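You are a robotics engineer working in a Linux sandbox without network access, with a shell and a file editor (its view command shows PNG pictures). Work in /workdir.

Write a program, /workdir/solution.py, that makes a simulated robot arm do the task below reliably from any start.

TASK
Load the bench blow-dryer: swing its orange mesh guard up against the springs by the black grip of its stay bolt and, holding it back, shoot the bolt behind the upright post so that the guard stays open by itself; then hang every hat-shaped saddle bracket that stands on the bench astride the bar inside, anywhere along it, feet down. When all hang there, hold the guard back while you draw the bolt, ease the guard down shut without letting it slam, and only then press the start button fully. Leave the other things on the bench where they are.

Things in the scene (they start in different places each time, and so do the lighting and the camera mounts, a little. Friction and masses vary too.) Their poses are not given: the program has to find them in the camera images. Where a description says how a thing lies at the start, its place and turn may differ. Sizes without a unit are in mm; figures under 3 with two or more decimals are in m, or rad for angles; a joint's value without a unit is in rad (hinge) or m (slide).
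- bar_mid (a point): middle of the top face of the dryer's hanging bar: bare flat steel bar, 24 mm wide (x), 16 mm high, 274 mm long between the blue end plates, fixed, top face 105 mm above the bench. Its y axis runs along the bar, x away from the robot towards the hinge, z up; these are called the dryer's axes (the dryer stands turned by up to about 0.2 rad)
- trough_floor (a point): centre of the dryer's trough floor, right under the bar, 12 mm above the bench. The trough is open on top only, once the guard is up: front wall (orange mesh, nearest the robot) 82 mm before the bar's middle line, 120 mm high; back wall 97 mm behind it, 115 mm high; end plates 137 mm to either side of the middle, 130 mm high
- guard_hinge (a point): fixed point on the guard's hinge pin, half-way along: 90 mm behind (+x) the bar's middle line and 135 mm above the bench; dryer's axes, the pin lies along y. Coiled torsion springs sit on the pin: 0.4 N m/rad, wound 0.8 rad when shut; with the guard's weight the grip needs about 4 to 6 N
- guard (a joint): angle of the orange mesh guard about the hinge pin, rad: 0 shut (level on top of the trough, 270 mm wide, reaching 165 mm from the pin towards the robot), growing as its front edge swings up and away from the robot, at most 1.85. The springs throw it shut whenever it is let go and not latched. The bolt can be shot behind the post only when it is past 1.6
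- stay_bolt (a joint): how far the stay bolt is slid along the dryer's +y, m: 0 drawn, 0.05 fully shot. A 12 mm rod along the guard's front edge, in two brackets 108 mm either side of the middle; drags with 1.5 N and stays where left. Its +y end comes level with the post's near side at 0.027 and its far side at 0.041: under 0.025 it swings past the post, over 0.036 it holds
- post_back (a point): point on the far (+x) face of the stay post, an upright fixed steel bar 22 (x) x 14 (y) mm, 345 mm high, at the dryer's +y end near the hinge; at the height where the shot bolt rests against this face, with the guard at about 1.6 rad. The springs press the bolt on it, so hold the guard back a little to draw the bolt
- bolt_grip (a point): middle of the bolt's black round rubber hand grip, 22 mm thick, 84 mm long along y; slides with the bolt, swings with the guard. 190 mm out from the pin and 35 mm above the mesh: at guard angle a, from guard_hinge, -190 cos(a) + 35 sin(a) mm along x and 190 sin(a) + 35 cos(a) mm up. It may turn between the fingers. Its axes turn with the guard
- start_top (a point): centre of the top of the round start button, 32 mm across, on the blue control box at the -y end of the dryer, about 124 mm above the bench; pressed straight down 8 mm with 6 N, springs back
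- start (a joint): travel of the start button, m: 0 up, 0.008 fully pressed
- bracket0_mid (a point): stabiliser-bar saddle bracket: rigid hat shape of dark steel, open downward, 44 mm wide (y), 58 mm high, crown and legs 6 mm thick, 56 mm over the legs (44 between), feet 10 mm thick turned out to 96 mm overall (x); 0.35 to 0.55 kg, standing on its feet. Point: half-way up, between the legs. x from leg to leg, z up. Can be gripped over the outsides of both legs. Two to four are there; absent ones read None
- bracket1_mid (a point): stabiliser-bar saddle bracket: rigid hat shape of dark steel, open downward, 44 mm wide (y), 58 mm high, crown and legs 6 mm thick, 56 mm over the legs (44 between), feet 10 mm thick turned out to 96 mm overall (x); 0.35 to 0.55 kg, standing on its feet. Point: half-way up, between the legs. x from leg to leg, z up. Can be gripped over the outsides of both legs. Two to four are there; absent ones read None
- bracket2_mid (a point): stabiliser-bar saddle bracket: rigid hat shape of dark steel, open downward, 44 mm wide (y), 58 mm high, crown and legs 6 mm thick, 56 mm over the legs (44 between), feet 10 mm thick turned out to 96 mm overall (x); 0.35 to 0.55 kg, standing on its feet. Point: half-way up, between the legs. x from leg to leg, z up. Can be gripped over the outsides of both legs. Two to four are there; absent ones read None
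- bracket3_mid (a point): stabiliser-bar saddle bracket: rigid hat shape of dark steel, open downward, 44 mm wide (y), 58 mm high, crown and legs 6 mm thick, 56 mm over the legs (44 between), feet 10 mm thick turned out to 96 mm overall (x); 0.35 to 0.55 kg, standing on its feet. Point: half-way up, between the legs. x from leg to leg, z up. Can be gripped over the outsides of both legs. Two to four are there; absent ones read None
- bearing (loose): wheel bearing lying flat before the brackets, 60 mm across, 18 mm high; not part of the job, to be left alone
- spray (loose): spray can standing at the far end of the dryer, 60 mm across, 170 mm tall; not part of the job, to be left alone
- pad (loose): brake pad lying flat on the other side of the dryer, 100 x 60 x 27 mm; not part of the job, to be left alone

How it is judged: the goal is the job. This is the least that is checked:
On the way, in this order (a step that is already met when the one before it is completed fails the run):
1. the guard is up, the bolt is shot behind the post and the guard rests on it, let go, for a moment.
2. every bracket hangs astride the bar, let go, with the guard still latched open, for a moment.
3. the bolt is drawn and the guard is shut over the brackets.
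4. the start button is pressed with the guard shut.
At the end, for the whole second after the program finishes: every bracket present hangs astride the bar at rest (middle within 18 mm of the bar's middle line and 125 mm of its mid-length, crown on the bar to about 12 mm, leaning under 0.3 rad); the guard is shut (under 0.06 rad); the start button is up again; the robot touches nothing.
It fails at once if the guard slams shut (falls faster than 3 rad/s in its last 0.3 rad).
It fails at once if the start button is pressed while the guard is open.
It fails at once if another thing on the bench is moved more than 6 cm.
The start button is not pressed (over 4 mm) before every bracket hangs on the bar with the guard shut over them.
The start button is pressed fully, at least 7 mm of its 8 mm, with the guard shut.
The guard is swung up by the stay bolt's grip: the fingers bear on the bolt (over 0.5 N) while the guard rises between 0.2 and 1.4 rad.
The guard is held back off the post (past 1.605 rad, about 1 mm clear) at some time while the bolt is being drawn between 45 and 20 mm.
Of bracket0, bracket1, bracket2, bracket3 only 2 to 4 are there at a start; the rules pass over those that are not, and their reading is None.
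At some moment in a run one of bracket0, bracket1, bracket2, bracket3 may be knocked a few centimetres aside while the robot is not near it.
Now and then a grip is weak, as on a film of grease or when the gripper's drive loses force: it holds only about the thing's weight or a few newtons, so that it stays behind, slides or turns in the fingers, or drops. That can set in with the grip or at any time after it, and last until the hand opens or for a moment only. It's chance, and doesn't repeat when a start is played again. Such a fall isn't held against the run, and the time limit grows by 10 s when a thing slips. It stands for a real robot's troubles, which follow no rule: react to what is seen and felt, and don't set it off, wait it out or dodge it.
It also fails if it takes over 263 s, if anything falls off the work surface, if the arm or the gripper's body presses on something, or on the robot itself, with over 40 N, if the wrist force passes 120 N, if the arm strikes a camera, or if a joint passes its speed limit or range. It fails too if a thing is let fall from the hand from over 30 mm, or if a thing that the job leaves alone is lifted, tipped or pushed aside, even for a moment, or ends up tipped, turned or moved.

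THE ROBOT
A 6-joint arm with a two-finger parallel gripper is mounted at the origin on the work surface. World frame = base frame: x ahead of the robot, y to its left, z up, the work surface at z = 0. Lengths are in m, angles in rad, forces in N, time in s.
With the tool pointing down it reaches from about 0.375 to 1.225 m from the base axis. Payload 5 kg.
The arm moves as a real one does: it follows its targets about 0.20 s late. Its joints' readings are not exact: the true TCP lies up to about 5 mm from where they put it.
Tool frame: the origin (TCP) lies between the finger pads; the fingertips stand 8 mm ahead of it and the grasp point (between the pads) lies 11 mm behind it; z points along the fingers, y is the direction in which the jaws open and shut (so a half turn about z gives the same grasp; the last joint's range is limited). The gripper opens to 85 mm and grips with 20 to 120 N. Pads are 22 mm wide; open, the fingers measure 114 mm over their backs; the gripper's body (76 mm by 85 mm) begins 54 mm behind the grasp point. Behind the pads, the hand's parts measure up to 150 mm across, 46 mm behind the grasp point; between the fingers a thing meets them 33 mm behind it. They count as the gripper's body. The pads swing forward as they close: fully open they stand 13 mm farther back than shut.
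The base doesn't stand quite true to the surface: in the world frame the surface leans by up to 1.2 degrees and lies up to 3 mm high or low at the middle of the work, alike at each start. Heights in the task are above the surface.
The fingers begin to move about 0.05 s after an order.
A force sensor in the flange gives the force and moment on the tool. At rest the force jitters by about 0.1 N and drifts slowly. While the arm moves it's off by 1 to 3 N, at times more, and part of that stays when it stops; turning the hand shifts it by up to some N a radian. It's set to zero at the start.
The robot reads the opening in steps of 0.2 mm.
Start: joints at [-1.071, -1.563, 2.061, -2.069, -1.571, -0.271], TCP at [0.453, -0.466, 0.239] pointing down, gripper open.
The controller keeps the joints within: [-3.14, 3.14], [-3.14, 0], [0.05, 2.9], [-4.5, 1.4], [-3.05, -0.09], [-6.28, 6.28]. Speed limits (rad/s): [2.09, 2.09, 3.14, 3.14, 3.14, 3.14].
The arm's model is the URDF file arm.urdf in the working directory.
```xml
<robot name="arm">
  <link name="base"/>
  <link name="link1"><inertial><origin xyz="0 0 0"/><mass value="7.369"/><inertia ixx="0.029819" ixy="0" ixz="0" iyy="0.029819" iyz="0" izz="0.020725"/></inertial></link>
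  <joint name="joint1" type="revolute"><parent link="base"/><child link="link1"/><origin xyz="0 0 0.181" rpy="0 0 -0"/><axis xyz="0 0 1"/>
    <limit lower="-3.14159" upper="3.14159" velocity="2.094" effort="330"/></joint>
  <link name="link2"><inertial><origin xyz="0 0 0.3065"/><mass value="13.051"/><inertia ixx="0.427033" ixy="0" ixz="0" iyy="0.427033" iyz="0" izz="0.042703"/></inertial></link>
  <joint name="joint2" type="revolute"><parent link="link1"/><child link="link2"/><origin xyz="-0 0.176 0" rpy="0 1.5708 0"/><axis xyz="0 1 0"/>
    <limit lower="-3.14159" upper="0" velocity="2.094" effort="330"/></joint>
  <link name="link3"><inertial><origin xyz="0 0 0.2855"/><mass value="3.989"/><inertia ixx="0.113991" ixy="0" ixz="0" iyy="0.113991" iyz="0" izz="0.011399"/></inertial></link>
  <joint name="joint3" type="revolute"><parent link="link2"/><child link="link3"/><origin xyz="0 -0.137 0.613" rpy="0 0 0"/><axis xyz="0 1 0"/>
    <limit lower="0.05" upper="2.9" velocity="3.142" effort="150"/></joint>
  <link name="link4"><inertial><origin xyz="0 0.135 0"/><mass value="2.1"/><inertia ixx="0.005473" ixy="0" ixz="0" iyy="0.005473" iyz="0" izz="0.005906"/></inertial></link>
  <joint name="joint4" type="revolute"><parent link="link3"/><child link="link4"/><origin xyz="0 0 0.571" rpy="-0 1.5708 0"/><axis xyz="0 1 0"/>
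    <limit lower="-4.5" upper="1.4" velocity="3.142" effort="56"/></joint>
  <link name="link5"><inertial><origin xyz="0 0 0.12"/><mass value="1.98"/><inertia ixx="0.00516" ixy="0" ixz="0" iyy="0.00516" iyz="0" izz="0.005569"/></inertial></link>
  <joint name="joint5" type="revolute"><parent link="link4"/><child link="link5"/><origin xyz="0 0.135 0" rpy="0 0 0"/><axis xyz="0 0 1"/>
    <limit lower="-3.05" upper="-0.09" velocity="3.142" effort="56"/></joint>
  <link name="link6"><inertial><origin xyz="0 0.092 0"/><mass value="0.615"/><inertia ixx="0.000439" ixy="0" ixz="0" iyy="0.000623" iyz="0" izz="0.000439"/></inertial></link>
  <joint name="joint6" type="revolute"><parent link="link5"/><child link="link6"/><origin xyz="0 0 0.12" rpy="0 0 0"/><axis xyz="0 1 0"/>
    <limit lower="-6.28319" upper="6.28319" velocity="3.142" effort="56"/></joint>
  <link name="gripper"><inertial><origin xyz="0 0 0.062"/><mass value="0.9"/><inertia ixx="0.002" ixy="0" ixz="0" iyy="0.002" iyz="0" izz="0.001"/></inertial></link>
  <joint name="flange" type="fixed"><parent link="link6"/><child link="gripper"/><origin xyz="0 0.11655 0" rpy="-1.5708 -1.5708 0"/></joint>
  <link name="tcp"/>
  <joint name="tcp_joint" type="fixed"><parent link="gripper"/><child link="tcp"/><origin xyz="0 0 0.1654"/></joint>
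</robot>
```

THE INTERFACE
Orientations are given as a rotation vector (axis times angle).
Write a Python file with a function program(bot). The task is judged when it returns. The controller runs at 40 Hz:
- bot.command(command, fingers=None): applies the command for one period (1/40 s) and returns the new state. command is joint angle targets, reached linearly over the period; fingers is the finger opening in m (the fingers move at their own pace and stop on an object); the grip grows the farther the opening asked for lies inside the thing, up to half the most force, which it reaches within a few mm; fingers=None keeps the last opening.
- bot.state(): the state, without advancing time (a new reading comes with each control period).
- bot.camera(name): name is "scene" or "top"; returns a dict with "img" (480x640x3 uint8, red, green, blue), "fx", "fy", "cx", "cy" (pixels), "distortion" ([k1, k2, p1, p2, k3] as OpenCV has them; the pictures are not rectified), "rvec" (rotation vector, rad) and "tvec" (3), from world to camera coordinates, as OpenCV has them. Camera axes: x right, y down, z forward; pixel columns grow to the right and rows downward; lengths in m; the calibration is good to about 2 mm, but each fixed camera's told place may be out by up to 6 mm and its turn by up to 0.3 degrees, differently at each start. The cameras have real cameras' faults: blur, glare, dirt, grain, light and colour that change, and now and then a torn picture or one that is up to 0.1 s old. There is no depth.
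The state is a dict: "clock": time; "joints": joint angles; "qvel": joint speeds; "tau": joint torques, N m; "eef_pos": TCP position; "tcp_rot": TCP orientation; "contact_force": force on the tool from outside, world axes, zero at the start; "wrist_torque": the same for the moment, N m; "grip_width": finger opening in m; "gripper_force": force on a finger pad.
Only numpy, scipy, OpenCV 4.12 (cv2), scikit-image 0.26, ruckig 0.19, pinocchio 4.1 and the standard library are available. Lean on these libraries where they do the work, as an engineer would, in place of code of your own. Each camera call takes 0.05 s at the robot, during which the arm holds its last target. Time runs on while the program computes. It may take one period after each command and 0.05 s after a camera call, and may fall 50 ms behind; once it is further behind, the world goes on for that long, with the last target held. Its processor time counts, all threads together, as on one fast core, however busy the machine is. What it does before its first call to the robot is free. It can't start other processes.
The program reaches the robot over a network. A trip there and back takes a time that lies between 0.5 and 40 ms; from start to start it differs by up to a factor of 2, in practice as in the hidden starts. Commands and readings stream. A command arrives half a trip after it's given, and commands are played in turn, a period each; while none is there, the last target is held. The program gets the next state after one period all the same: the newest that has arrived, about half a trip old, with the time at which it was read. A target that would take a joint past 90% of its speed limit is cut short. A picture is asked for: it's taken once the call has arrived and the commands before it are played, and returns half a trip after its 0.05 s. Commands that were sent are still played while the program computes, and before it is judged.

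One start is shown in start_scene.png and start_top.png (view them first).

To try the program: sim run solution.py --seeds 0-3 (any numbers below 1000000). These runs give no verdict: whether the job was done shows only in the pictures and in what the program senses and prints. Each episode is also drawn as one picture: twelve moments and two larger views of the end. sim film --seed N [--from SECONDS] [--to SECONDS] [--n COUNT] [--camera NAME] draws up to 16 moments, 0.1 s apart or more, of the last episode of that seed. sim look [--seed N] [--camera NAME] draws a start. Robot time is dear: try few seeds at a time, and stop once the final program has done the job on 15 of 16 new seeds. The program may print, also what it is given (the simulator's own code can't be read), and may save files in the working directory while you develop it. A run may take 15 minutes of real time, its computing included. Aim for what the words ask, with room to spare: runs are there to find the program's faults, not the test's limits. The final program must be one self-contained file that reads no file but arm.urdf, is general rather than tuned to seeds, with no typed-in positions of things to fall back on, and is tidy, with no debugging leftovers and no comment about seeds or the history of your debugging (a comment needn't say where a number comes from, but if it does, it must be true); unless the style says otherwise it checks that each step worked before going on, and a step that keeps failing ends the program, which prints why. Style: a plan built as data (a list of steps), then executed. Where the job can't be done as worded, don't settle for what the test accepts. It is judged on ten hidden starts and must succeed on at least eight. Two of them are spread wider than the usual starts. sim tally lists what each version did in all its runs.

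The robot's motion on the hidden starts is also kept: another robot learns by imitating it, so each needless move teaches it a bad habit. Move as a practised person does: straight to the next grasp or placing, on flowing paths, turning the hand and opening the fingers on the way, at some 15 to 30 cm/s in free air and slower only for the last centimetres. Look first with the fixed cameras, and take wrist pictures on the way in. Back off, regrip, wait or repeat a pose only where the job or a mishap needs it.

View /workdir/start_scene.png

View /workdir/start_top.png

```bash
cd /workdir; ls -la; sim --help; cat arm.urdf | head -50; nproc; python -V
```

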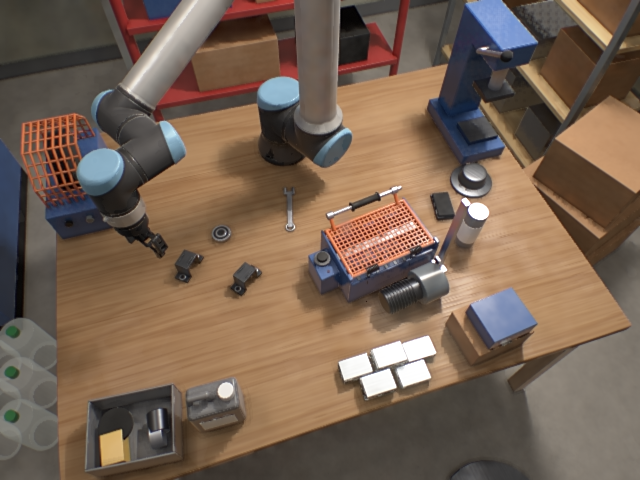

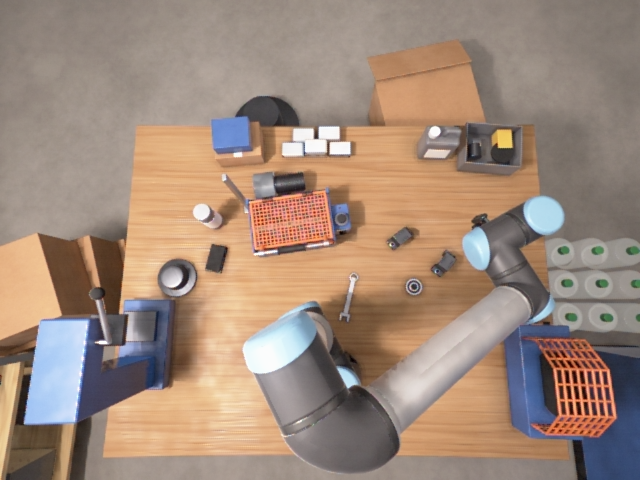

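```text
total 740
drwxr-xr-x  3 agent agent   4096 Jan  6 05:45 .
drwxr-xr-x 23 root  root    4096 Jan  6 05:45 ..
-rw-r--r--  1 agent agent   2861 Jan  1  1970 arm.urdf
drwxr-xr-x  2 agent agent   4096 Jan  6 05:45 pics
-rw-r--r--  1 agent agent 363517 Jan  1  1970 start_scene.png
-rw-r--r--  1 agent agent 376398 Jan  1  1970 start_top.png
usage: sim [-h] {run,look,film,tally} ...

positional arguments:
  {run,look,film,tally}

options:
  -h, --help            show this help message and exit
<robot name="arm">
  <link name="base"/>
  <link name="link1"><inertial><origin xyz="0 0 0"/><mass value="7.369"/><inertia ixx="0.029819" ixy="0" ixz="0" iyy="0.029819" iyz="0" izz="0.020725"/></inertial></link>
  <joint name="joint1" type="revolute"><parent link="base"/><child link="link1"/><origin xyz="0 0 0.181" rpy="0 0 -0"/><axis xyz="0 0 1"/>
    <limit lower="-3.14159" upper="3.14159" velocity="2.094" effort="330"/></joint>
  <link name="link2"><inertial><origin xyz="0 0 0.3065"/><mass value="13.051"/><inertia ixx="0.427033" ixy="0" ixz="0" iyy="0.427033" iyz="0" izz="0.042703"/></inertial></link>
  <joint name="joint2" type="revolute"><parent link="link1"/><child link="link2"/><origin xyz="-0 0.176 0" rpy="0 1.5708 0"/><axis xyz="0 1 0"/>
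    <limit lower="-3.14159" upper="0" velocity="2.094" effort="330"/></joint>
  <link name="link3"><inertial><origin xyz="0 0 0.2855"/><mass value="3.989"/><inertia ixx="0.113991" ixy="0" ixz="0" iyy="0.113991" iyz="0" izz="0.011399"/></inertial></link>
  <joint name="joint3" type="revolute"><parent link="link2"/><child link="link3"/><origin xyz="0 -0.137 0.613" rpy="0 0 0"/><axis xyz="0 1 0"/>
    <limit lower="0.05" upper="2.9" velocity="3.142" effort="150"/></joint>
  <link name="link4"><inertial><origin xyz="0 0.135 0"/><mass value="2.1"/><inertia ixx="0.005473" ixy="0" ixz="0" iyy="0.005473" iyz="0" izz="0.005906"/></inertial></link>
  <joint name="joint4" type="revolute"><parent link="link3"/><child link="link4"/><origin xyz="0 0 0.571" rpy="-0 1.5708 0"/><axis xyz="0 1 0"/>
    <limit lower="-4.5" upper="1.4" velocity="3.142" effort="56"/></joint>
  <link name="link5"><inertial><origin xyz="0 0 0.12"/><mass value="1.98"/><inertia ixx="0.00516" ixy="0" ixz="0" iyy="0.00516" iyz="0" izz="0.005569"/></inertial></link>
  <joint name="joint5" type="revolute"><parent link="link4"/><child link="link5"/><origin xyz="0 0.135 0" rpy="0 0 0"/><axis xyz="0 0 1"/>
    <limit lower="-3.05" upper="-0.09" velocity="3.142" effort="56"/></joint>
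  <link name="link6"><inertial><origin xyz="0 0.092 0"/><mass value="0.615"/><inertia ixx="0.000439" ixy="0" ixz="0" iyy="0.000623" iyz="0" izz="0.000439"/></inertial></link>
  <joint name="joint6" type="revolute"><parent link="link5"/><child link="link6"/><origin xyz="0 0 0.12" rpy="0 0 0"/><axis xyz="0 1 0"/>
    <limit lower="-6.28319" upper="6.28319" velocity="3.142" effort="56"/></joint>
  <link name="gripper"><inertial><origin xyz="0 0 0.062"/><mass value="0.9"/><inertia ixx="0.002" ixy="0" ixz="0" iyy="0.002" iyz="0" izz="0.001"/></inertial></link>
  <joint name="flange" type="fixed"><parent link="link6"/><child link="gripper"/><origin xyz="0 0.11655 0" rpy="-1.5708 -1.5708 0"/></joint>
  <link name="tcp"/>
  <joint name="tcp_joint" type="fixed"><parent link="gripper"/><child link="tcp"/><origin xyz="0 0 0.1654"/></joint>
</robot>4
Python 3.13.15
```

```bash
cd /workdir; for c in run look film tally; do sim $c --help; done; ls pics; for s in 0 1 2 3; do sim look --seed $s; done; ls pics
```

```text
usage: sim run [-h] [--seeds SEEDS] [--film] program

positional arguments:
  program

options:
  -h, --help     show this help message and exit
  --seeds SEEDS
  --film
usage: sim look [-h] [--seed SEED] [--camera CAMERA]

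options:
  -h, --help       show this help message and exit
  --seed SEED
  --camera CAMERA
usage: sim film [-h] [--seed SEED] [--from START] [--to STOP] [--n N]
                [--camera CAMERA]

options:
  -h, --help       show this help message and exit
  --seed SEED
  --from START
  --to STOP
  --n N
  --camera CAMERA
usage: sim tally [-h] [program]

positional arguments:
  program

options:
  -h, --help  show this help message and exit
picture: /workdir/pics/look_1.png
picture: /workdir/pics/look_2.png
picture: /workdir/pics/look_3.png
picture: /workdir/pics/look_4.png
look_1.png
look_2.png
look_3.png
look_4.png
```

View /workdir/pics/look_1.png

View /workdir/pics/look_2.png

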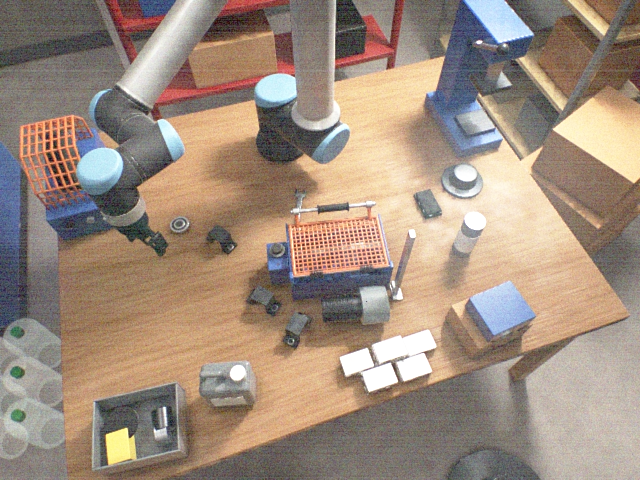

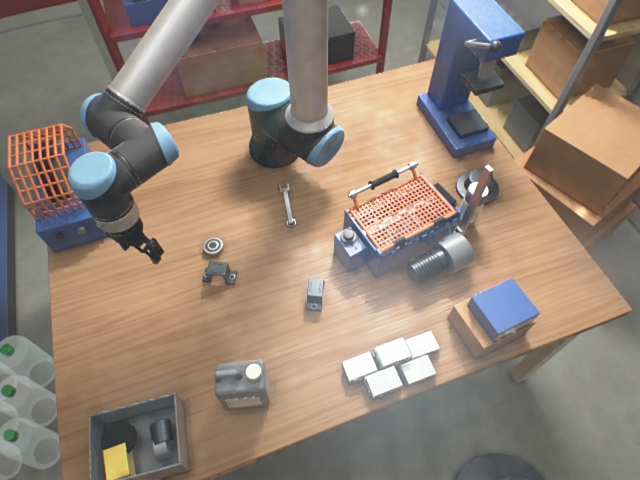

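```bash
cd /workdir; mkdir -p dev/data; cat > dev/cap.py <<'E'
import numpy as np, pickle, os, time
def program(bot):
    out={'state':bot.state(),'scene':[],'top':[]}
    for i in range(4):
        for c in ('scene','top'):
            out[c].append(bot.camera(c))
    n=len(os.listdir('/workdir/dev/data'))
    pickle.dump(out,open('/workdir/dev/data/c%d_%d.pkl'%(time.time()*1000,os.getpid()),'wb'))
    print(bot.state())
    for c in ('scene','top'): print({k:v for k,v in out[c][0].items() if k!='img'})
E
time sim run dev/cap.py --seeds 0; ls dev/data pics
```

```text
seed 0: ran (1.98 s)
  peaks (forces smoothed over 0.04 s; joint_speed as a share of its limit): {'wrist_N': 0.06, 'joint_speed': 0.0}
  printed:
    {'clock': 0.6667, 'joints': array([-1.07100653, -1.56330697,  2.06120016, -2.06880547, -1.57079973,
           -0.27100184]), 'qvel': array([-1.18367951e-03,  1.48726556e-03,  8.99667480e-04,  6.61037769e-04,
           -1.26340178e-04, -2.32998131e-05]), 'tau': array([ 5.43168610e-02, -4.19489358e+01, -4.14248638e+01, -4.09409847e+00,
           -2.14265998e-02,  3.55052600e-02]), 'eef_pos': array([ 0.4528642 , -0.46630461,  0.23935107]), 'tcp_rot': array([ 2.89352672e+00, -1.22337147e+00,  1.39321372e-04]), 'contact_force': array([-0.18552969,  0.14992856,  0.03383789]), 'wrist_torque': array([-0.00053807, -0.00015189, -0.00269714]), 'gripper_force': 0.0, 'grip_width': 0.085432}
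    {'fx': 478.3, 'fy': 478.3, 'cx': 323.5, 'cy': 212.7, 'distortion': array([ 0.16, -0.22,  0.  ,  0.  ,  0.  ]), 'rvec': array([ 2.12158639,  1.53584566, -0.46555941]), 'tvec': array([-0.15543659, -0.24754764,  1.77825591])}
    {'fx': 377.7, 'fy': 377.7, 'cx': 326.7, 'cy': 238.5, 'distortion': array([0.0532, 0.    , 0.    , 0.    , 0.    ]), 'rvec': array([ 2.1300387 , -2.14571829,  0.17213796]), 'tvec': array([-6.09544551e-04,  4.94128475e-01,  1.31930413e+00])}
1 run
dev/data:
c1799214387068_1169.pkl

pics:
look_1.png
look_2.png
look_3.png
look_4.png

real	0m8.749s
user	0m0.044s
sys	0m0.013s
```

```bash
cd /workdir; mv dev/data/c*.pkl dev/data/s0.pkl; for s in $(seq 1 19); do sim run dev/cap.py --seeds $s >/dev/null; mv dev/data/c*.pkl dev/data/s$s.pkl; done; ls dev/data
cat > dev/mont.py <<'E'
import pickle,numpy as np,cv2
for cam in ('top','scene'):
  ims=[]
  for s in range(20):
    d=pickle.load(open(f'dev/data/s{s}.pkl','rb'))
    im=d[cam][0]['img'][:,:,::-1]
    im=im[120:360,170:570] if cam=='top' else im[140:380,120:520]
    im=im.copy();cv2.putText(im,str(s),(5,20),0,.7,(0,255,0),2)
    ims.append(im)
    c=d[cam][0];R=cv2.Rodrigues(c['rvec'])[0];print(cam,s,(-R.T@c['tvec']).round(3),c['fx'],c['cx'],c['distortion'])
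  cv2.imwrite(f'dev/m_{cam}.png',np.vstack([np.hstack(ims[i:i+4]) for i in range(0,20,4)]))
E
python dev/mont.py
```

```text
s0.pkl
s1.pkl
s10.pkl
s11.pkl
s12.pkl
s13.pkl
s14.pkl
s15.pkl
s16.pkl
s17.pkl
s18.pkl
s19.pkl
s2.pkl
s3.pkl
s4.pkl
s5.pkl
s6.pkl
s7.pkl
s8.pkl
s9.pkl
top 0 [ 0.277 -0.003  1.381] 377.7 326.7 [0.0532 0.     0.     0.     0.    ]
top 1 [0.26  0.007 1.402] 377.7 326.7 [0.0532 0.     0.     0.     0.    ]
top 2 [0.271 0.024 1.408] 377.7 326.7 [0.0532 0.     0.     0.     0.    ]
top 3 [0.284 0.008 1.409] 377.7 326.7 [0.0532 0.     0.     0.     0.    ]
top 4 [ 0.261 -0.006  1.406] 377.7 326.7 [0.0532 0.     0.     0.     0.    ]
top 5 [0.269 0.019 1.394] 377.7 326.7 [0.0532 0.     0.     0.     0.    ]
top 6 [ 0.297 -0.007  1.396] 377.7 326.7 [0.0532 0.     0.     0.     0.    ]
top 7 [ 0.256 -0.002  1.387] 377.7 326.7 [0.0532 0.     0.     0.     0.    ]
top 8 [0.292 0.016 1.398] 377.7 326.7 [0.0532 0.     0.     0.     0.    ]
top 9 [0.27  0.007 1.407] 377.7 326.7 [0.0532 0.     0.     0.     0.    ]
top 10 [ 0.296 -0.002  1.413] 377.7 326.7 [0.0532 0.     0.     0.     0.    ]
top 11 [ 2.670e-01 -1.000e-03  1.413e+00] 377.7 326.7 [0.0532 0.     0.     0.     0.    ]
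top 12 [0.279 0.014 1.396] 377.7 326.7 [0.0532 0.     0.     0.     0.    ]
top 13 [0.294 0.005 1.409] 377.7 326.7 [0.0532 0.     0.     0.     0.    ]
top 14 [0.291 0.007 1.4  ] 377.7 326.7 [0.0532 0.     0.     0.     0.    ]
top 15 [0.267 0.011 1.408] 377.7 326.7 [0.0532 0.     0.     0.     0.    ]
top 16 [ 0.271 -0.015  1.405] 377.7 326.7 [0.0532 0.     0.     0.     0.    ]
top 17 [0.298 0.019 1.392] 377.7 326.7 [0.0532 0.     0.     0.     0.    ]
top 18 [ 0.28  -0.01   1.405] 377.7 326.7 [0.0532 0.     0.     0.     0.    ]
top 19 [ 0.293 -0.     1.401] 377.7 326.7 [0.0532 0.     0.     0.     0.    ]
scene 0 [ 1.187 -0.234  1.335] 478.3 323.5 [ 0.16 -0.22  0.    0.    0.  ]
scene 1 [ 1.19  -0.255  1.297] 478.3 323.5 [ 0.16 -0.22  0.    0.    0.  ]
scene 2 [ 1.206 -0.228  1.321] 478.3 323.5 [ 0.16 -0.22  0.    0.    0.  ]
scene 3 [ 1.206 -0.243  1.322] 478.3 323.5 [ 0.16 -0.22  0.    0.    0.  ]
scene 4 [ 1.203 -0.218  1.322] 478.3 323.5 [ 0.16 -0.22  0.    0.    0.  ]
scene 5 [ 1.193 -0.246  1.321] 478.3 323.5 [ 0.16 -0.22  0.    0.    0.  ]
scene 6 [ 1.189 -0.24   1.328] 478.3 323.5 [ 0.16 -0.22  0.    0.    0.  ]
scene 7 [ 1.181 -0.251  1.296] 478.3 323.5 [ 0.16 -0.22  0.    0.    0.  ]
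scene 8 [ 1.22  -0.235  1.296] 478.3 323.5 [ 0.16 -0.22  0.    0.    0.  ]
scene 9 [ 1.195 -0.227  1.308] 478.3 323.5 [ 0.16 -0.22  0.    0.    0.  ]
scene 10 [ 1.19  -0.229  1.32 ] 478.3 323.5 [ 0.16 -0.22  0.    0.    0.  ]
scene 11 [ 1.182 -0.217  1.321] 478.3 323.5 [ 0.16 -0.22  0.    0.    0.  ]
scene 12 [ 1.194 -0.228  1.331] 478.3 323.5 [ 0.16 -0.22  0.    0.    0.  ]
scene 13 [ 1.211 -0.233  1.325] 478.3 323.5 [ 0.16 -0.22  0.    0.    0.  ]
scene 14 [ 1.206 -0.244  1.315] 478.3 323.5 [ 0.16 -0.22  0.    0.    0.  ]
scene 15 [ 1.189 -0.259  1.307] 478.3 323.5 [ 0.16 -0.22  0.    0.    0.  ]
scene 16 [ 1.211 -0.237  1.308] 478.3 323.5 [ 0.16 -0.22  0.    0.    0.  ]
scene 17 [ 1.2   -0.249  1.32 ] 478.3 323.5 [ 0.16 -0.22  0.    0.    0.  ]
scene 18 [ 1.199 -0.23   1.301] 478.3 323.5 [ 0.16 -0.22  0.    0.    0.  ]
scene 19 [ 1.216 -0.24   1.311] 478.3 323.5 [ 0.16 -0.22  0.    0.    0.  ]
```

View /workdir/dev/m_top.png

View /workdir/dev/m_scene.png

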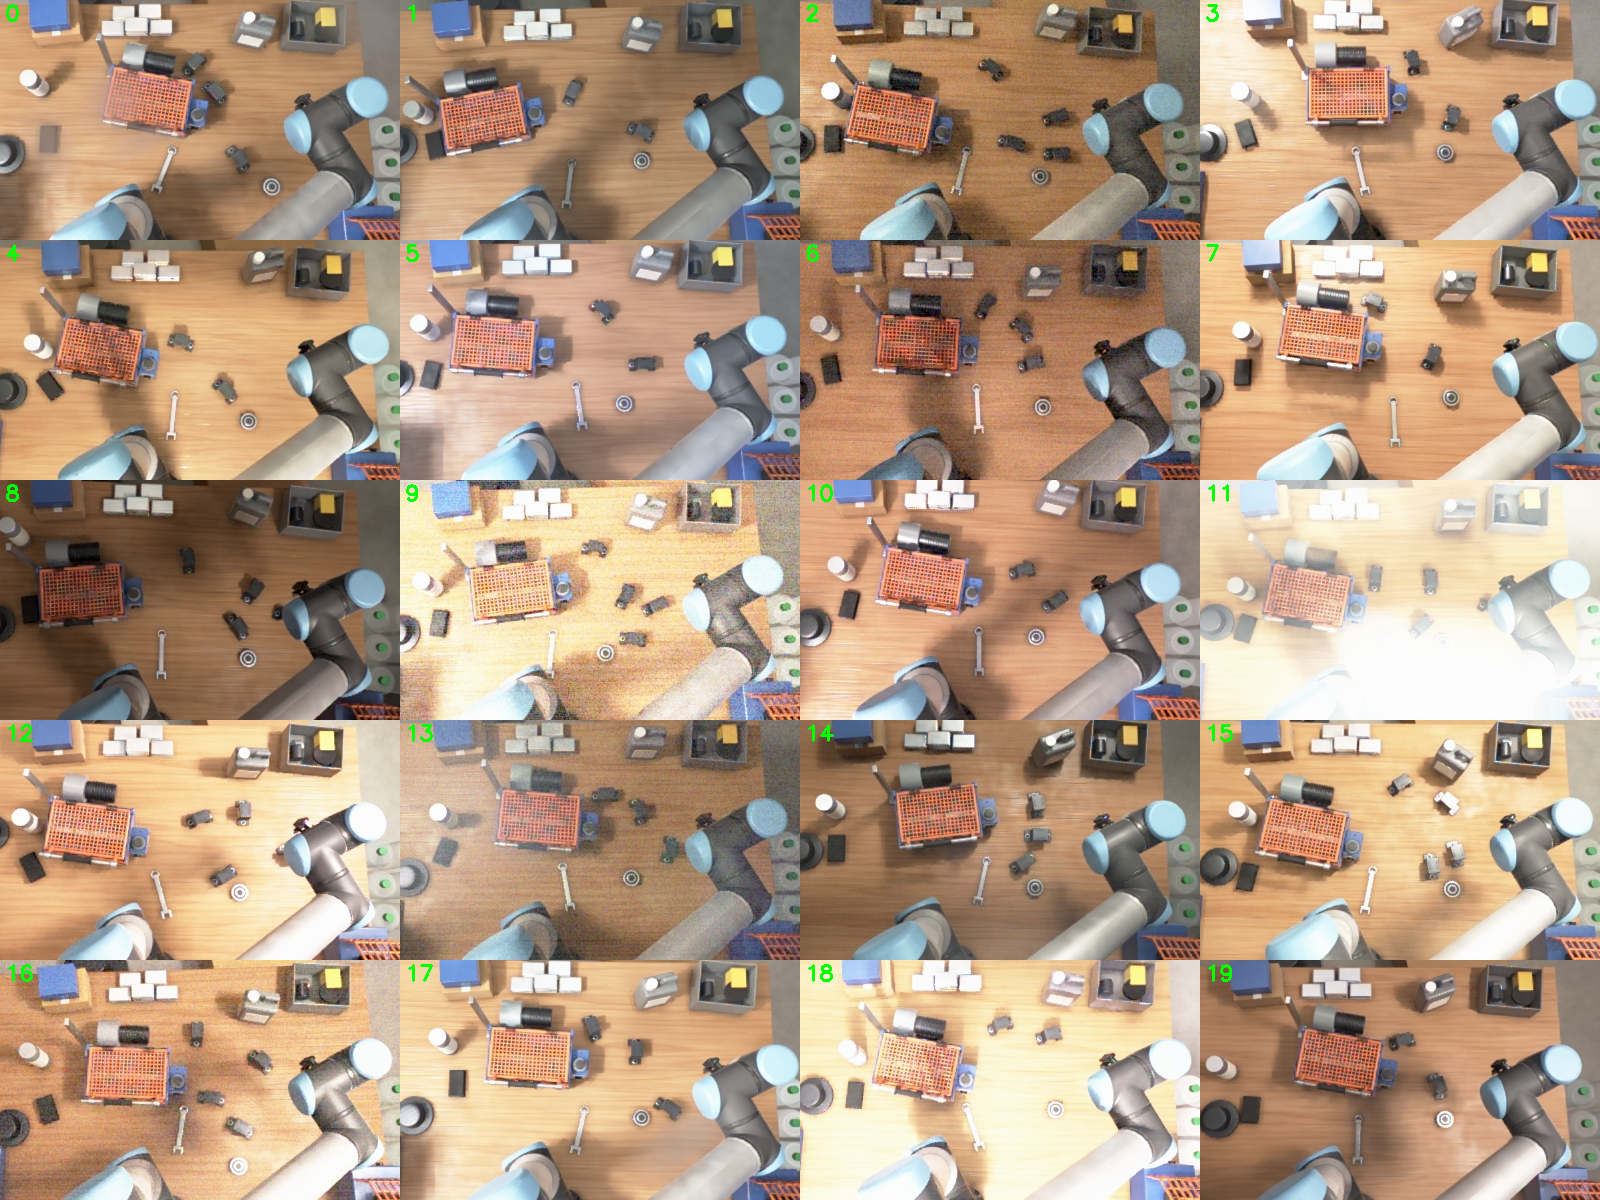

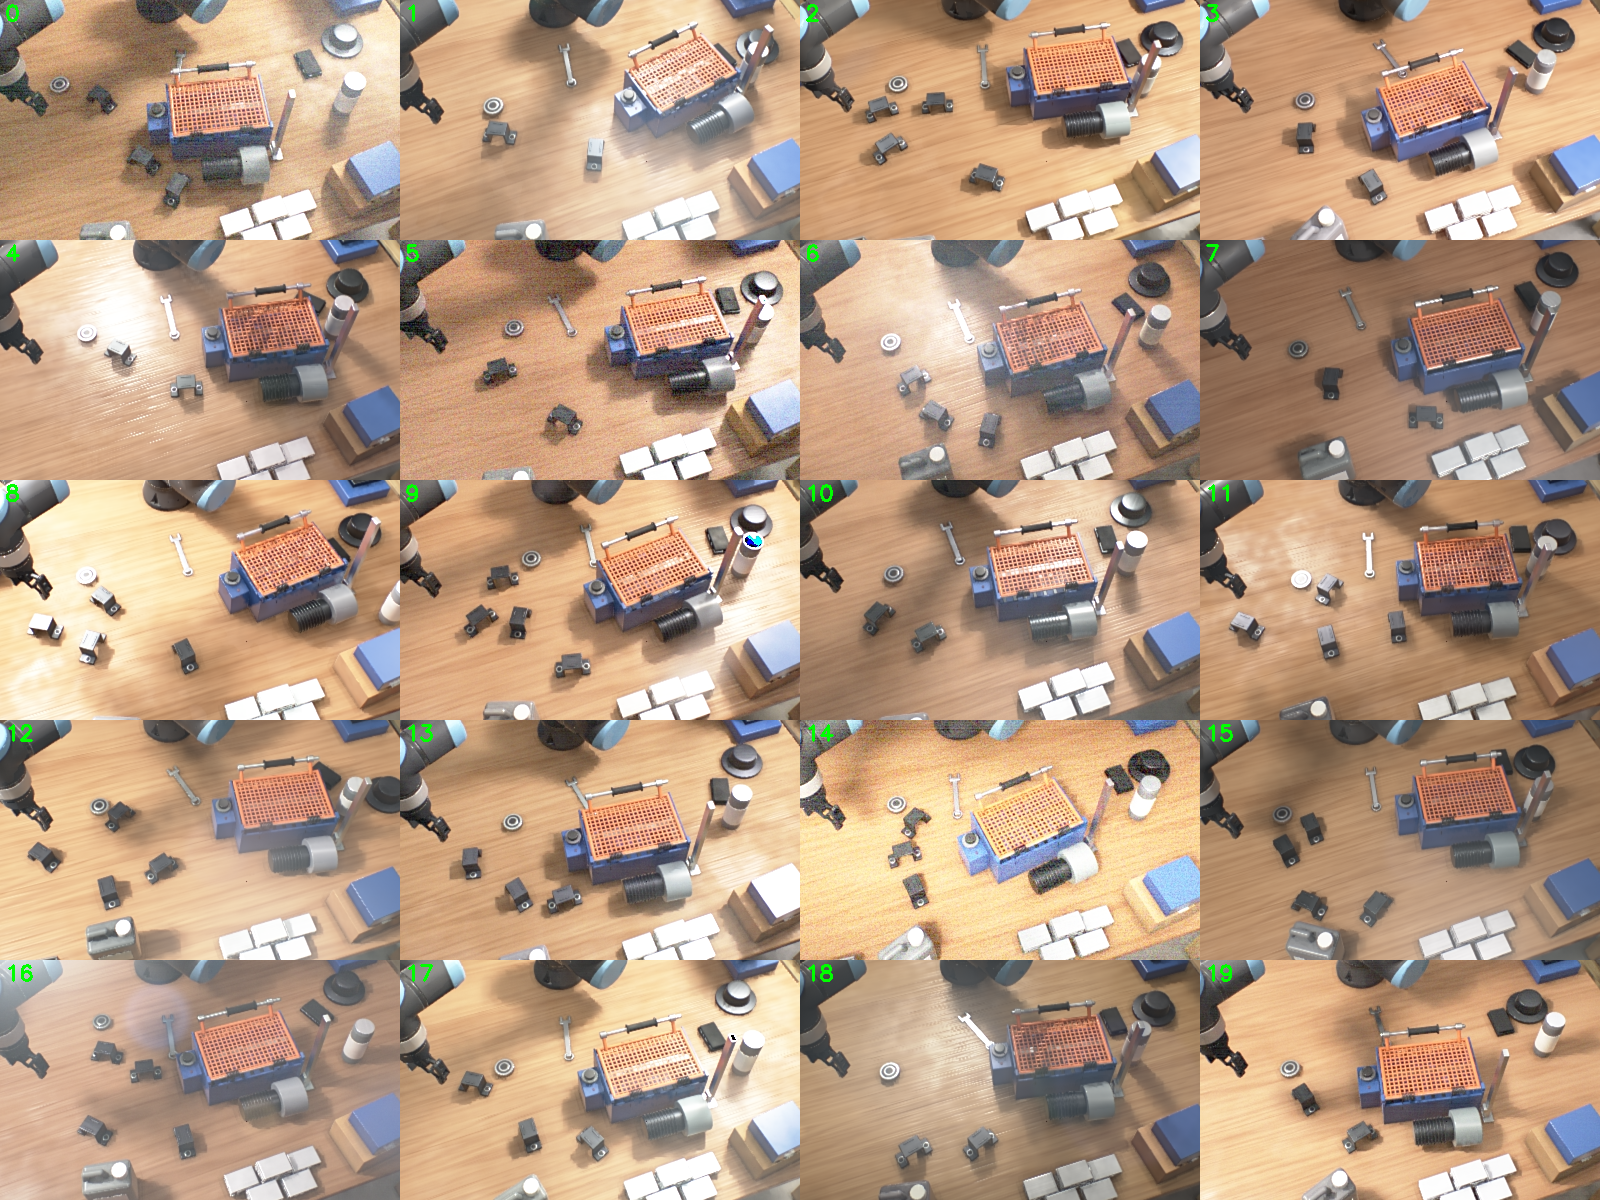

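```bash
cd /workdir; cat > dev/zoom.py <<'E'
import pickle,numpy as np,cv2,sys
def z(s,cam,x0,y0,w,h,k):
    d=pickle.load(open(f'dev/data/s{s}.pkl','rb'))
    im=np.mean([c['img'][:,:,::-1] for c in d[cam]],0).astype(np.uint8)
    return cv2.resize(im[y0:y0+h,x0:x0+w],None,fx=k,fy=k,interpolation=cv2.INTER_CUBIC)
a=np.hstack([z(3,'top',240,145,200,140,4),z(17,'top',230,145,200,140,4)])
b=np.hstack([z(3,'scene',260,175,200,180,4),z(17,'scene',270,175,200,180,4)])
cv2.imwrite('dev/z.png',np.vstack([a,b]))
E
python dev/zoom.py
```

View /workdir/dev/z.png

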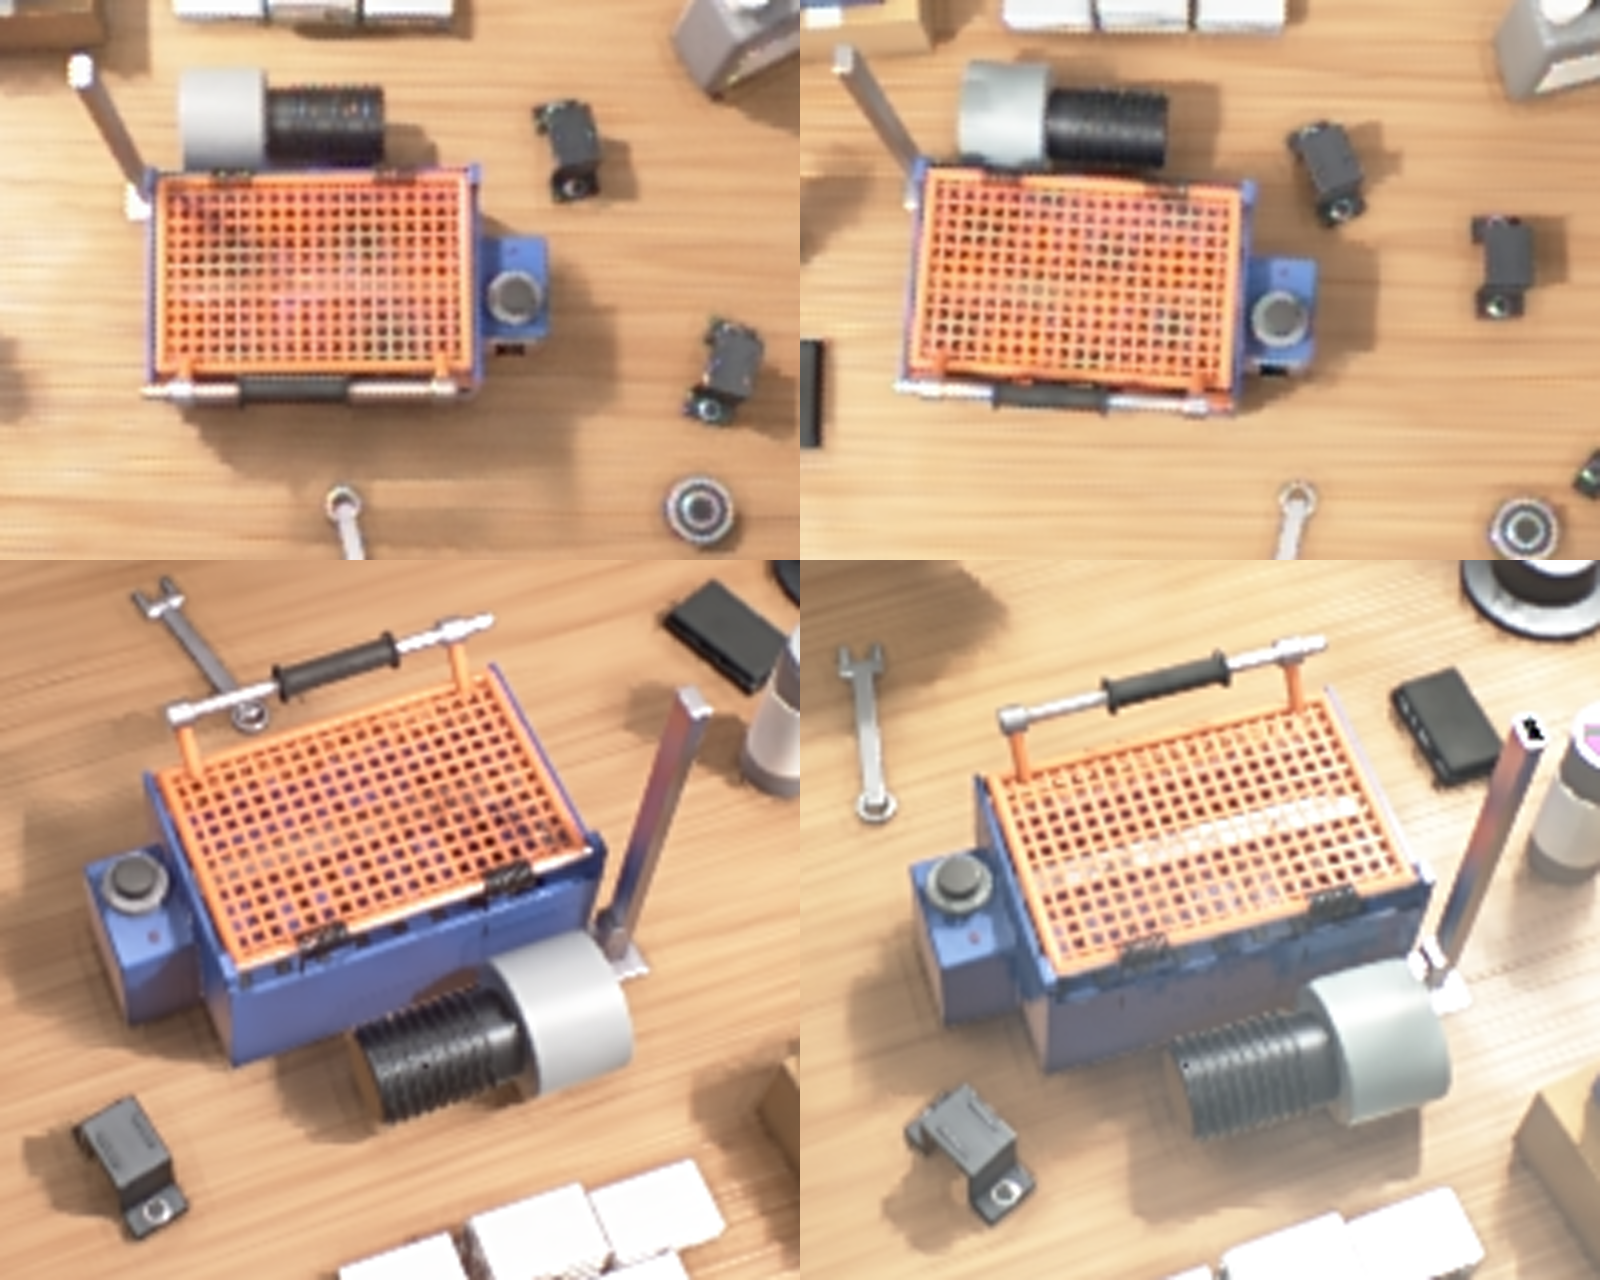

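```bash
cd /workdir; cat > dev/lib.py <<'E'
import pickle,numpy as np,cv2
def load(s,cam):
    d=pickle.load(open(f'/workdir/dev/data/s{s}.pkl','rb'))
    c=dict(d[cam][0]); c['img']=np.mean([k['img'] for k in d[cam]],0).astype(np.float32)
    c['R']=cv2.Rodrigues(c['rvec'])[0]; c['C']=-c['R'].T@c['tvec']; return c
def proj(c,P):
    p=P@c['R'].T+c['tvec']; x=p[...,0]/p[...,2]; y=p[...,1]/p[...,2]; r=x*x+y*y; k=c['distortion']
    f=1+k[0]*r+k[1]*r*r
    return np.stack([c['fx']*x*f+c['cx'],c['fy']*y*f+c['cy']],-1)
def ortho(c,pose,z,xr,yr,res):
    X,Y=np.meshgrid(np.arange(*xr,res),np.arange(*yr,res),indexing='ij')
    cs,sn=np.cos(pose[2]),np.sin(pose[2])
    P=np.stack([pose[0]+cs*X-sn*Y,pose[1]+sn*X+cs*Y,0*X+z],-1)
    return cv2.remap(c['img'],proj(c,P).astype(np.float32),None,cv2.INTER_CUBIC)
E
cat > dev/a1.py <<'E'
import sys;sys.path.insert(0,'dev')
from lib import *
res=.003
poses={}
for s in range(20):
  for cam in ('top','scene'):
    c=load(s,cam); best=(-1,)
    for yaw in np.arange(-.36,.36,.02):
        o=ortho(c,(.6,.1,yaw),.137,(-.4,.4),(-.45,.45),res)
        a=cv2.cvtColor(np.clip(o/255,0,1),cv2.COLOR_RGB2Lab)[...,1]
        T=np.zeros((55+16,90+16),np.float32);T[8:-8,8:-8]=1
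        m=cv2.matchTemplate(a,T,cv2.TM_CCOEFF_NORMED); i,j=np.unravel_index(m.argmax(),m.shape)
        if m.max()>best[0]:
            x=-.4+(i+35)*res;y=-.45+(j+52.5)*res
            best=(m.max(),.6+np.cos(yaw)*x-np.sin(yaw)*y,.1+np.sin(yaw)*x+np.cos(yaw)*y,yaw)
    poses[s,cam]=np.array(best[1:]);print(s,cam,np.round(best,3))
# align to mean by ECC
def feat(o):
    g=o[...,0]; g=g-cv2.GaussianBlur(g,(0,0),12); return g/g.std()
from scipy.optimize import minimize
for cam in ('top','scene'):
  cs={s:load(s,cam) for s in range(20)}
  get=lambda s,p:feat(ortho(cs[s],p,.137,(-.09,.09),(-.14,.14),.001))
  ref=get(17,poses[17,cam])
  for it in range(2):
    for s in range(20):
      f=lambda d:-(get(s,poses[s,cam]+d*[.001,.001,.01])*ref).mean()
      st=min(([a,b,0] for a in(-4,0,4) for b in (-4,0,4)),key=lambda d:f(np.array(d)))
      r=minimize(f,st,method='Nelder-Mead',options=dict(xatol=.05,fatol=1e-3,initial_simplex=np.array(st)+np.r_[np.zeros((1,3)),np.eye(3)*1.5]))
      poses[s,cam]=poses[s,cam]+r.x*[.001,.001,.01]
      if it:print(cam,s,r.fun.round(2),poses[s,cam].round(4))
    ref=np.mean([get(s,poses[s,cam]) for s in range(20)],0)
  m=np.mean([ortho(cs[s],poses[s,cam],.137,(-.15,.25),(-.27,.23),.0005) for s in range(20)],0)
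  cv2.imwrite(f'dev/mean_{cam}.png',m[...,::-1])
pickle.dump(poses,open('dev/poses.pkl','wb'))
cv2.imwrite('dev/z.png',np.hstack([cv2.imread(f'dev/mean_{c}.png') for c in('top','scene')]))
E
python dev/a1.py
```

View /workdir/dev/z.png

```text
0 top [ 0.808  0.547  0.024 -0.2  ]
0 scene [ 0.691  0.533  0.022 -0.18 ]
1 top [0.822 0.487 0.264 0.18 ]
1 scene [0.581 0.492 0.25  0.18 ]
2 top [ 0.756  0.481  0.218 -0.16 ]
2 scene [ 0.791  0.475  0.219 -0.16 ]
3 top [0.756 0.548 0.05  0.06 ]
3 scene [0.801 0.546 0.055 0.02 ]
4 top [ 0.792  0.509  0.215 -0.2  ]
4 scene [ 0.815  0.508  0.217 -0.16 ]
5 top [ 0.76   0.521  0.21  -0.08 ]
5 scene [ 0.597  0.523  0.204 -0.08 ]
6 top [ 0.731  0.534  0.125 -0.04 ]
6 scene [ 0.751  0.543  0.128 -0.04 ]
7 top [ 0.737  0.552  0.143 -0.1  ]
7 scene [ 0.806  0.553  0.146 -0.12 ]
8 top [0.745 0.494 0.243 0.12 ]
8 scene [0.744 0.497 0.245 0.1  ]
9 top [0.371 0.62  0.182 0.   ]
9 scene [0.673 0.516 0.158 0.12 ]
10 top [ 0.696  0.513  0.113 -0.16 ]
10 scene [ 0.556  0.522  0.115 -0.14 ]
11 top [ 0.673  0.484  0.198 -0.2  ]
11 scene [ 0.792  0.491  0.185 -0.2  ]
12 top [ 0.675  0.501  0.24  -0.14 ]
12 scene [ 0.86   0.512  0.227 -0.12 ]
13 top [ 0.746  0.544  0.069 -0.12 ]
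13 scene [ 0.754  0.541  0.062 -0.1  ]
14 top [0.802 0.537 0.068 0.14 ]
14 scene [0.783 0.541 0.065 0.16 ]
15 top [ 0.798  0.484  0.208 -0.18 ]
15 scene [ 0.837  0.49   0.207 -0.18 ]
16 top [ 0.717  0.504  0.119 -0.06 ]
16 scene [ 0.847  0.517  0.128 -0.06 ]
17 top [ 0.73   0.534  0.119 -0.08 ]
17 scene [ 0.478  0.558  0.11  -0.06 ]
18 top [ 0.496  0.489  0.153 -0.16 ]
18 scene [ 0.784  0.509  0.161 -0.18 ]
19 top [ 0.798  0.551  0.064 -0.16 ]
19 scene [ 0.802  0.545  0.057 -0.18 ]
top 0 -0.51 [ 0.5507  0.0204 -0.2233]
top 1 -0.52 [0.4923 0.2599 0.1523]
top 2 -0.68 [ 0.4765  0.2163 -0.1918]
top 3 -0.73 [0.5376 0.0503 0.0062]
top 4 -0.66 [ 0.5033  0.2109 -0.1999]
top 5 -0.72 [ 0.5169  0.209  -0.1173]
top 6 -0.68 [ 0.5286  0.1216 -0.0725]
top 7 -0.69 [ 0.5487  0.1378 -0.1336]
top 8 -0.68 [0.4854 0.2385 0.0862]
top 9 -0.11 [0.6254 0.1874 0.0032]
top 10 -0.66 [ 0.5131  0.1087 -0.1708]
top 11 -0.55 [ 0.4829  0.1991 -0.2136]
top 12 -0.57 [ 0.4991  0.2424 -0.1591]
top 13 -0.7 [ 0.539   0.0669 -0.1226]
top 14 -0.69 [0.5337 0.0624 0.1207]
top 15 -0.71 [ 0.4803  0.2043 -0.208 ]
top 16 -0.72 [ 0.5012  0.113  -0.0887]
top 17 -0.73 [ 0.5343  0.1188 -0.08  ]
top 18 -0.67 [ 0.4931  0.1563 -0.1939]
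top 19 -0.69 [ 0.5452  0.0589 -0.1978]
scene 0 -0.83 [ 0.5371  0.0216 -0.2058]
scene 1 -0.62 [0.4872 0.2466 0.1717]
scene 2 -0.86 [ 0.4803  0.2179 -0.172 ]
scene 3 -0.86 [0.551  0.0515 0.024 ]
scene 4 -0.8 [ 0.5115  0.2114 -0.1759]
scene 5 -0.84 [ 0.5272  0.2041 -0.0936]
scene 6 -0.82 [ 0.5452  0.1218 -0.0561]
scene 7 -0.84 [ 0.5584  0.14   -0.1221]
scene 8 -0.54 [0.4922 0.2471 0.1024]
scene 9 -0.84 [0.5206 0.1562 0.1028]
scene 10 -0.8 [ 0.5288  0.1119 -0.1503]
scene 11 -0.83 [ 0.4941  0.1787 -0.1974]
scene 12 -0.84 [ 0.5158  0.2203 -0.1392]
scene 13 -0.87 [ 0.5463  0.0616 -0.1072]
scene 14 -0.86 [0.5469 0.0622 0.1384]
scene 15 -0.85 [ 0.4943  0.2    -0.193 ]
scene 16 -0.86 [ 0.521   0.1215 -0.0704]
scene 17 -0.83 [ 0.5576  0.11   -0.0602]
scene 18 -0.78 [ 0.5116  0.1545 -0.1791]
scene 19 -0.87 [ 0.5481  0.0519 -0.1839]
[ WARN:0@33.699] global loadsave.cpp:1063 imwrite_ Unsupported depth image for selected encoder is fallbacked to CV_8U.
```

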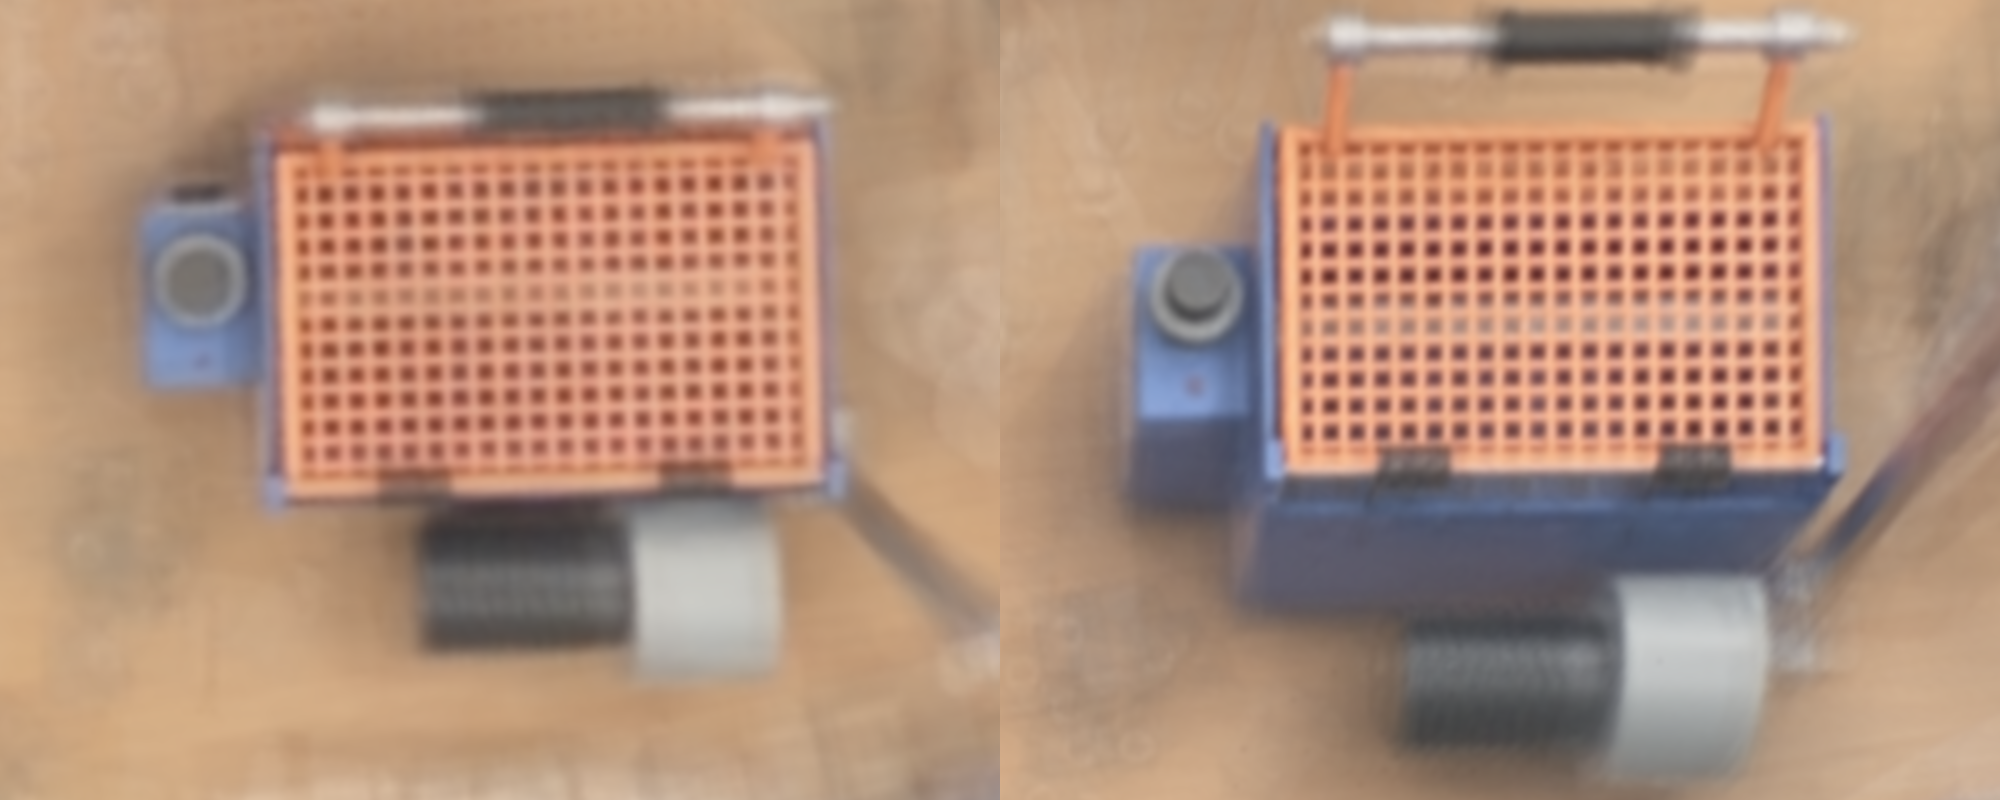

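```bash
cd /workdir; cat > dev/touch.py <<'E'
import numpy as np, pickle, time, pinocchio as pin
from scipy.spatial.transform import Rotation as Rot, Slerp
M=pin.buildModelFromUrdf('arm.urdf');D=M.createData();F=M.getFrameId('tcp')
def fk(q):
    pin.framesForwardKinematics(M,D,q);return D.oMf[F].translation.copy(),D.oMf[F].rotation.copy()
def ik(p,R,q):
    q=q.copy()
    for i in range(5):
        p0,R0=fk(q);J=pin.computeFrameJacobian(M,D,q,F,pin.LOCAL_WORLD_ALIGNED)
        q+=np.linalg.solve(J,np.r_[p-p0,pin.log3(R@R0.T)])
    return q
def program(bot):
    s=bot.state();q=s['joints'].copy();p,R=fk(q);log=[]
    def go(pp,f=0.):
        nonlocal q,s,p
        p=np.array(pp);q=ik(p,R,q);s=bot.command(q,f);log.append(np.r_[s['clock'],p,s['eef_pos'],s['contact_force'],s['grip_width'],s['gripper_force']])
    def mv(t,v=.3):
        a=p.copy();t=np.array(t);n=int(max(.5,np.linalg.norm(t-a)/v*1.6)*40)
        for u in np.arange(1,n+1)/n: go(a+(t-a)*(10*u**3-15*u**4+6*u**5))
    for xy in [(.45,-.56),(.75,-.62),(.76,.3),(.3,.3)]:
        mv([*p[:2],.4 if xy[1]>0 else .2]);mv([*xy,p[2]]);mv([*xy,.03])
        for i in range(10):go(p)
        f0=s['contact_force'].copy()
        while s['contact_force'][2]-f0[2]<4 and p[2]>-.02: go(p-[0,0,.015/40])
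        c=s['eef_pos'].copy();print('touch',c.round(4),p[2].round(4),(s['contact_force']-f0).round(1),f0.round(1))
        for i in range(12):go(c)
    mv([*p[:2],.1])
    np.save('/workdir/dev/touch.npy',np.array(log))
E
sim run dev/touch.py --seeds 3; python - <<'E'
import numpy as np
np.set_printoptions(suppress=True,linewidth=150,precision=4)
L=np.load('/workdir/dev/touch.npy');print(L[:30,[0,10,11]].T)
i=np.argmax(L[:,9]>4);print(L[i-5:i+16][:,[0,3,6,9]])
print(L[15:60][:,[0,2,5,7,8,9]])
E
```

```text
seed 3: stopped at 7.52 s: the force at the wrist passed 120 N (7.52 s)
  peaks (forces smoothed over 0.04 s; joint_speed as a share of its limit): {'wrist_N': 147.71, 'joint_speed': 0.2}
  printed:
    touch [ 0.45   -0.56    0.0078] 0.0045 [-1.5  1.8  9.5] [-0.2 -0.6 -0.5]
seed 3 drawn, picture: /workdir/pics/film_21_3.png
1 run
Traceback (most recent call last):
  File "<stdin>", line 3, in <module>
FileNotFoundError: [Errno 2] No such file or directory: '/workdir/dev/touch.npy'
```

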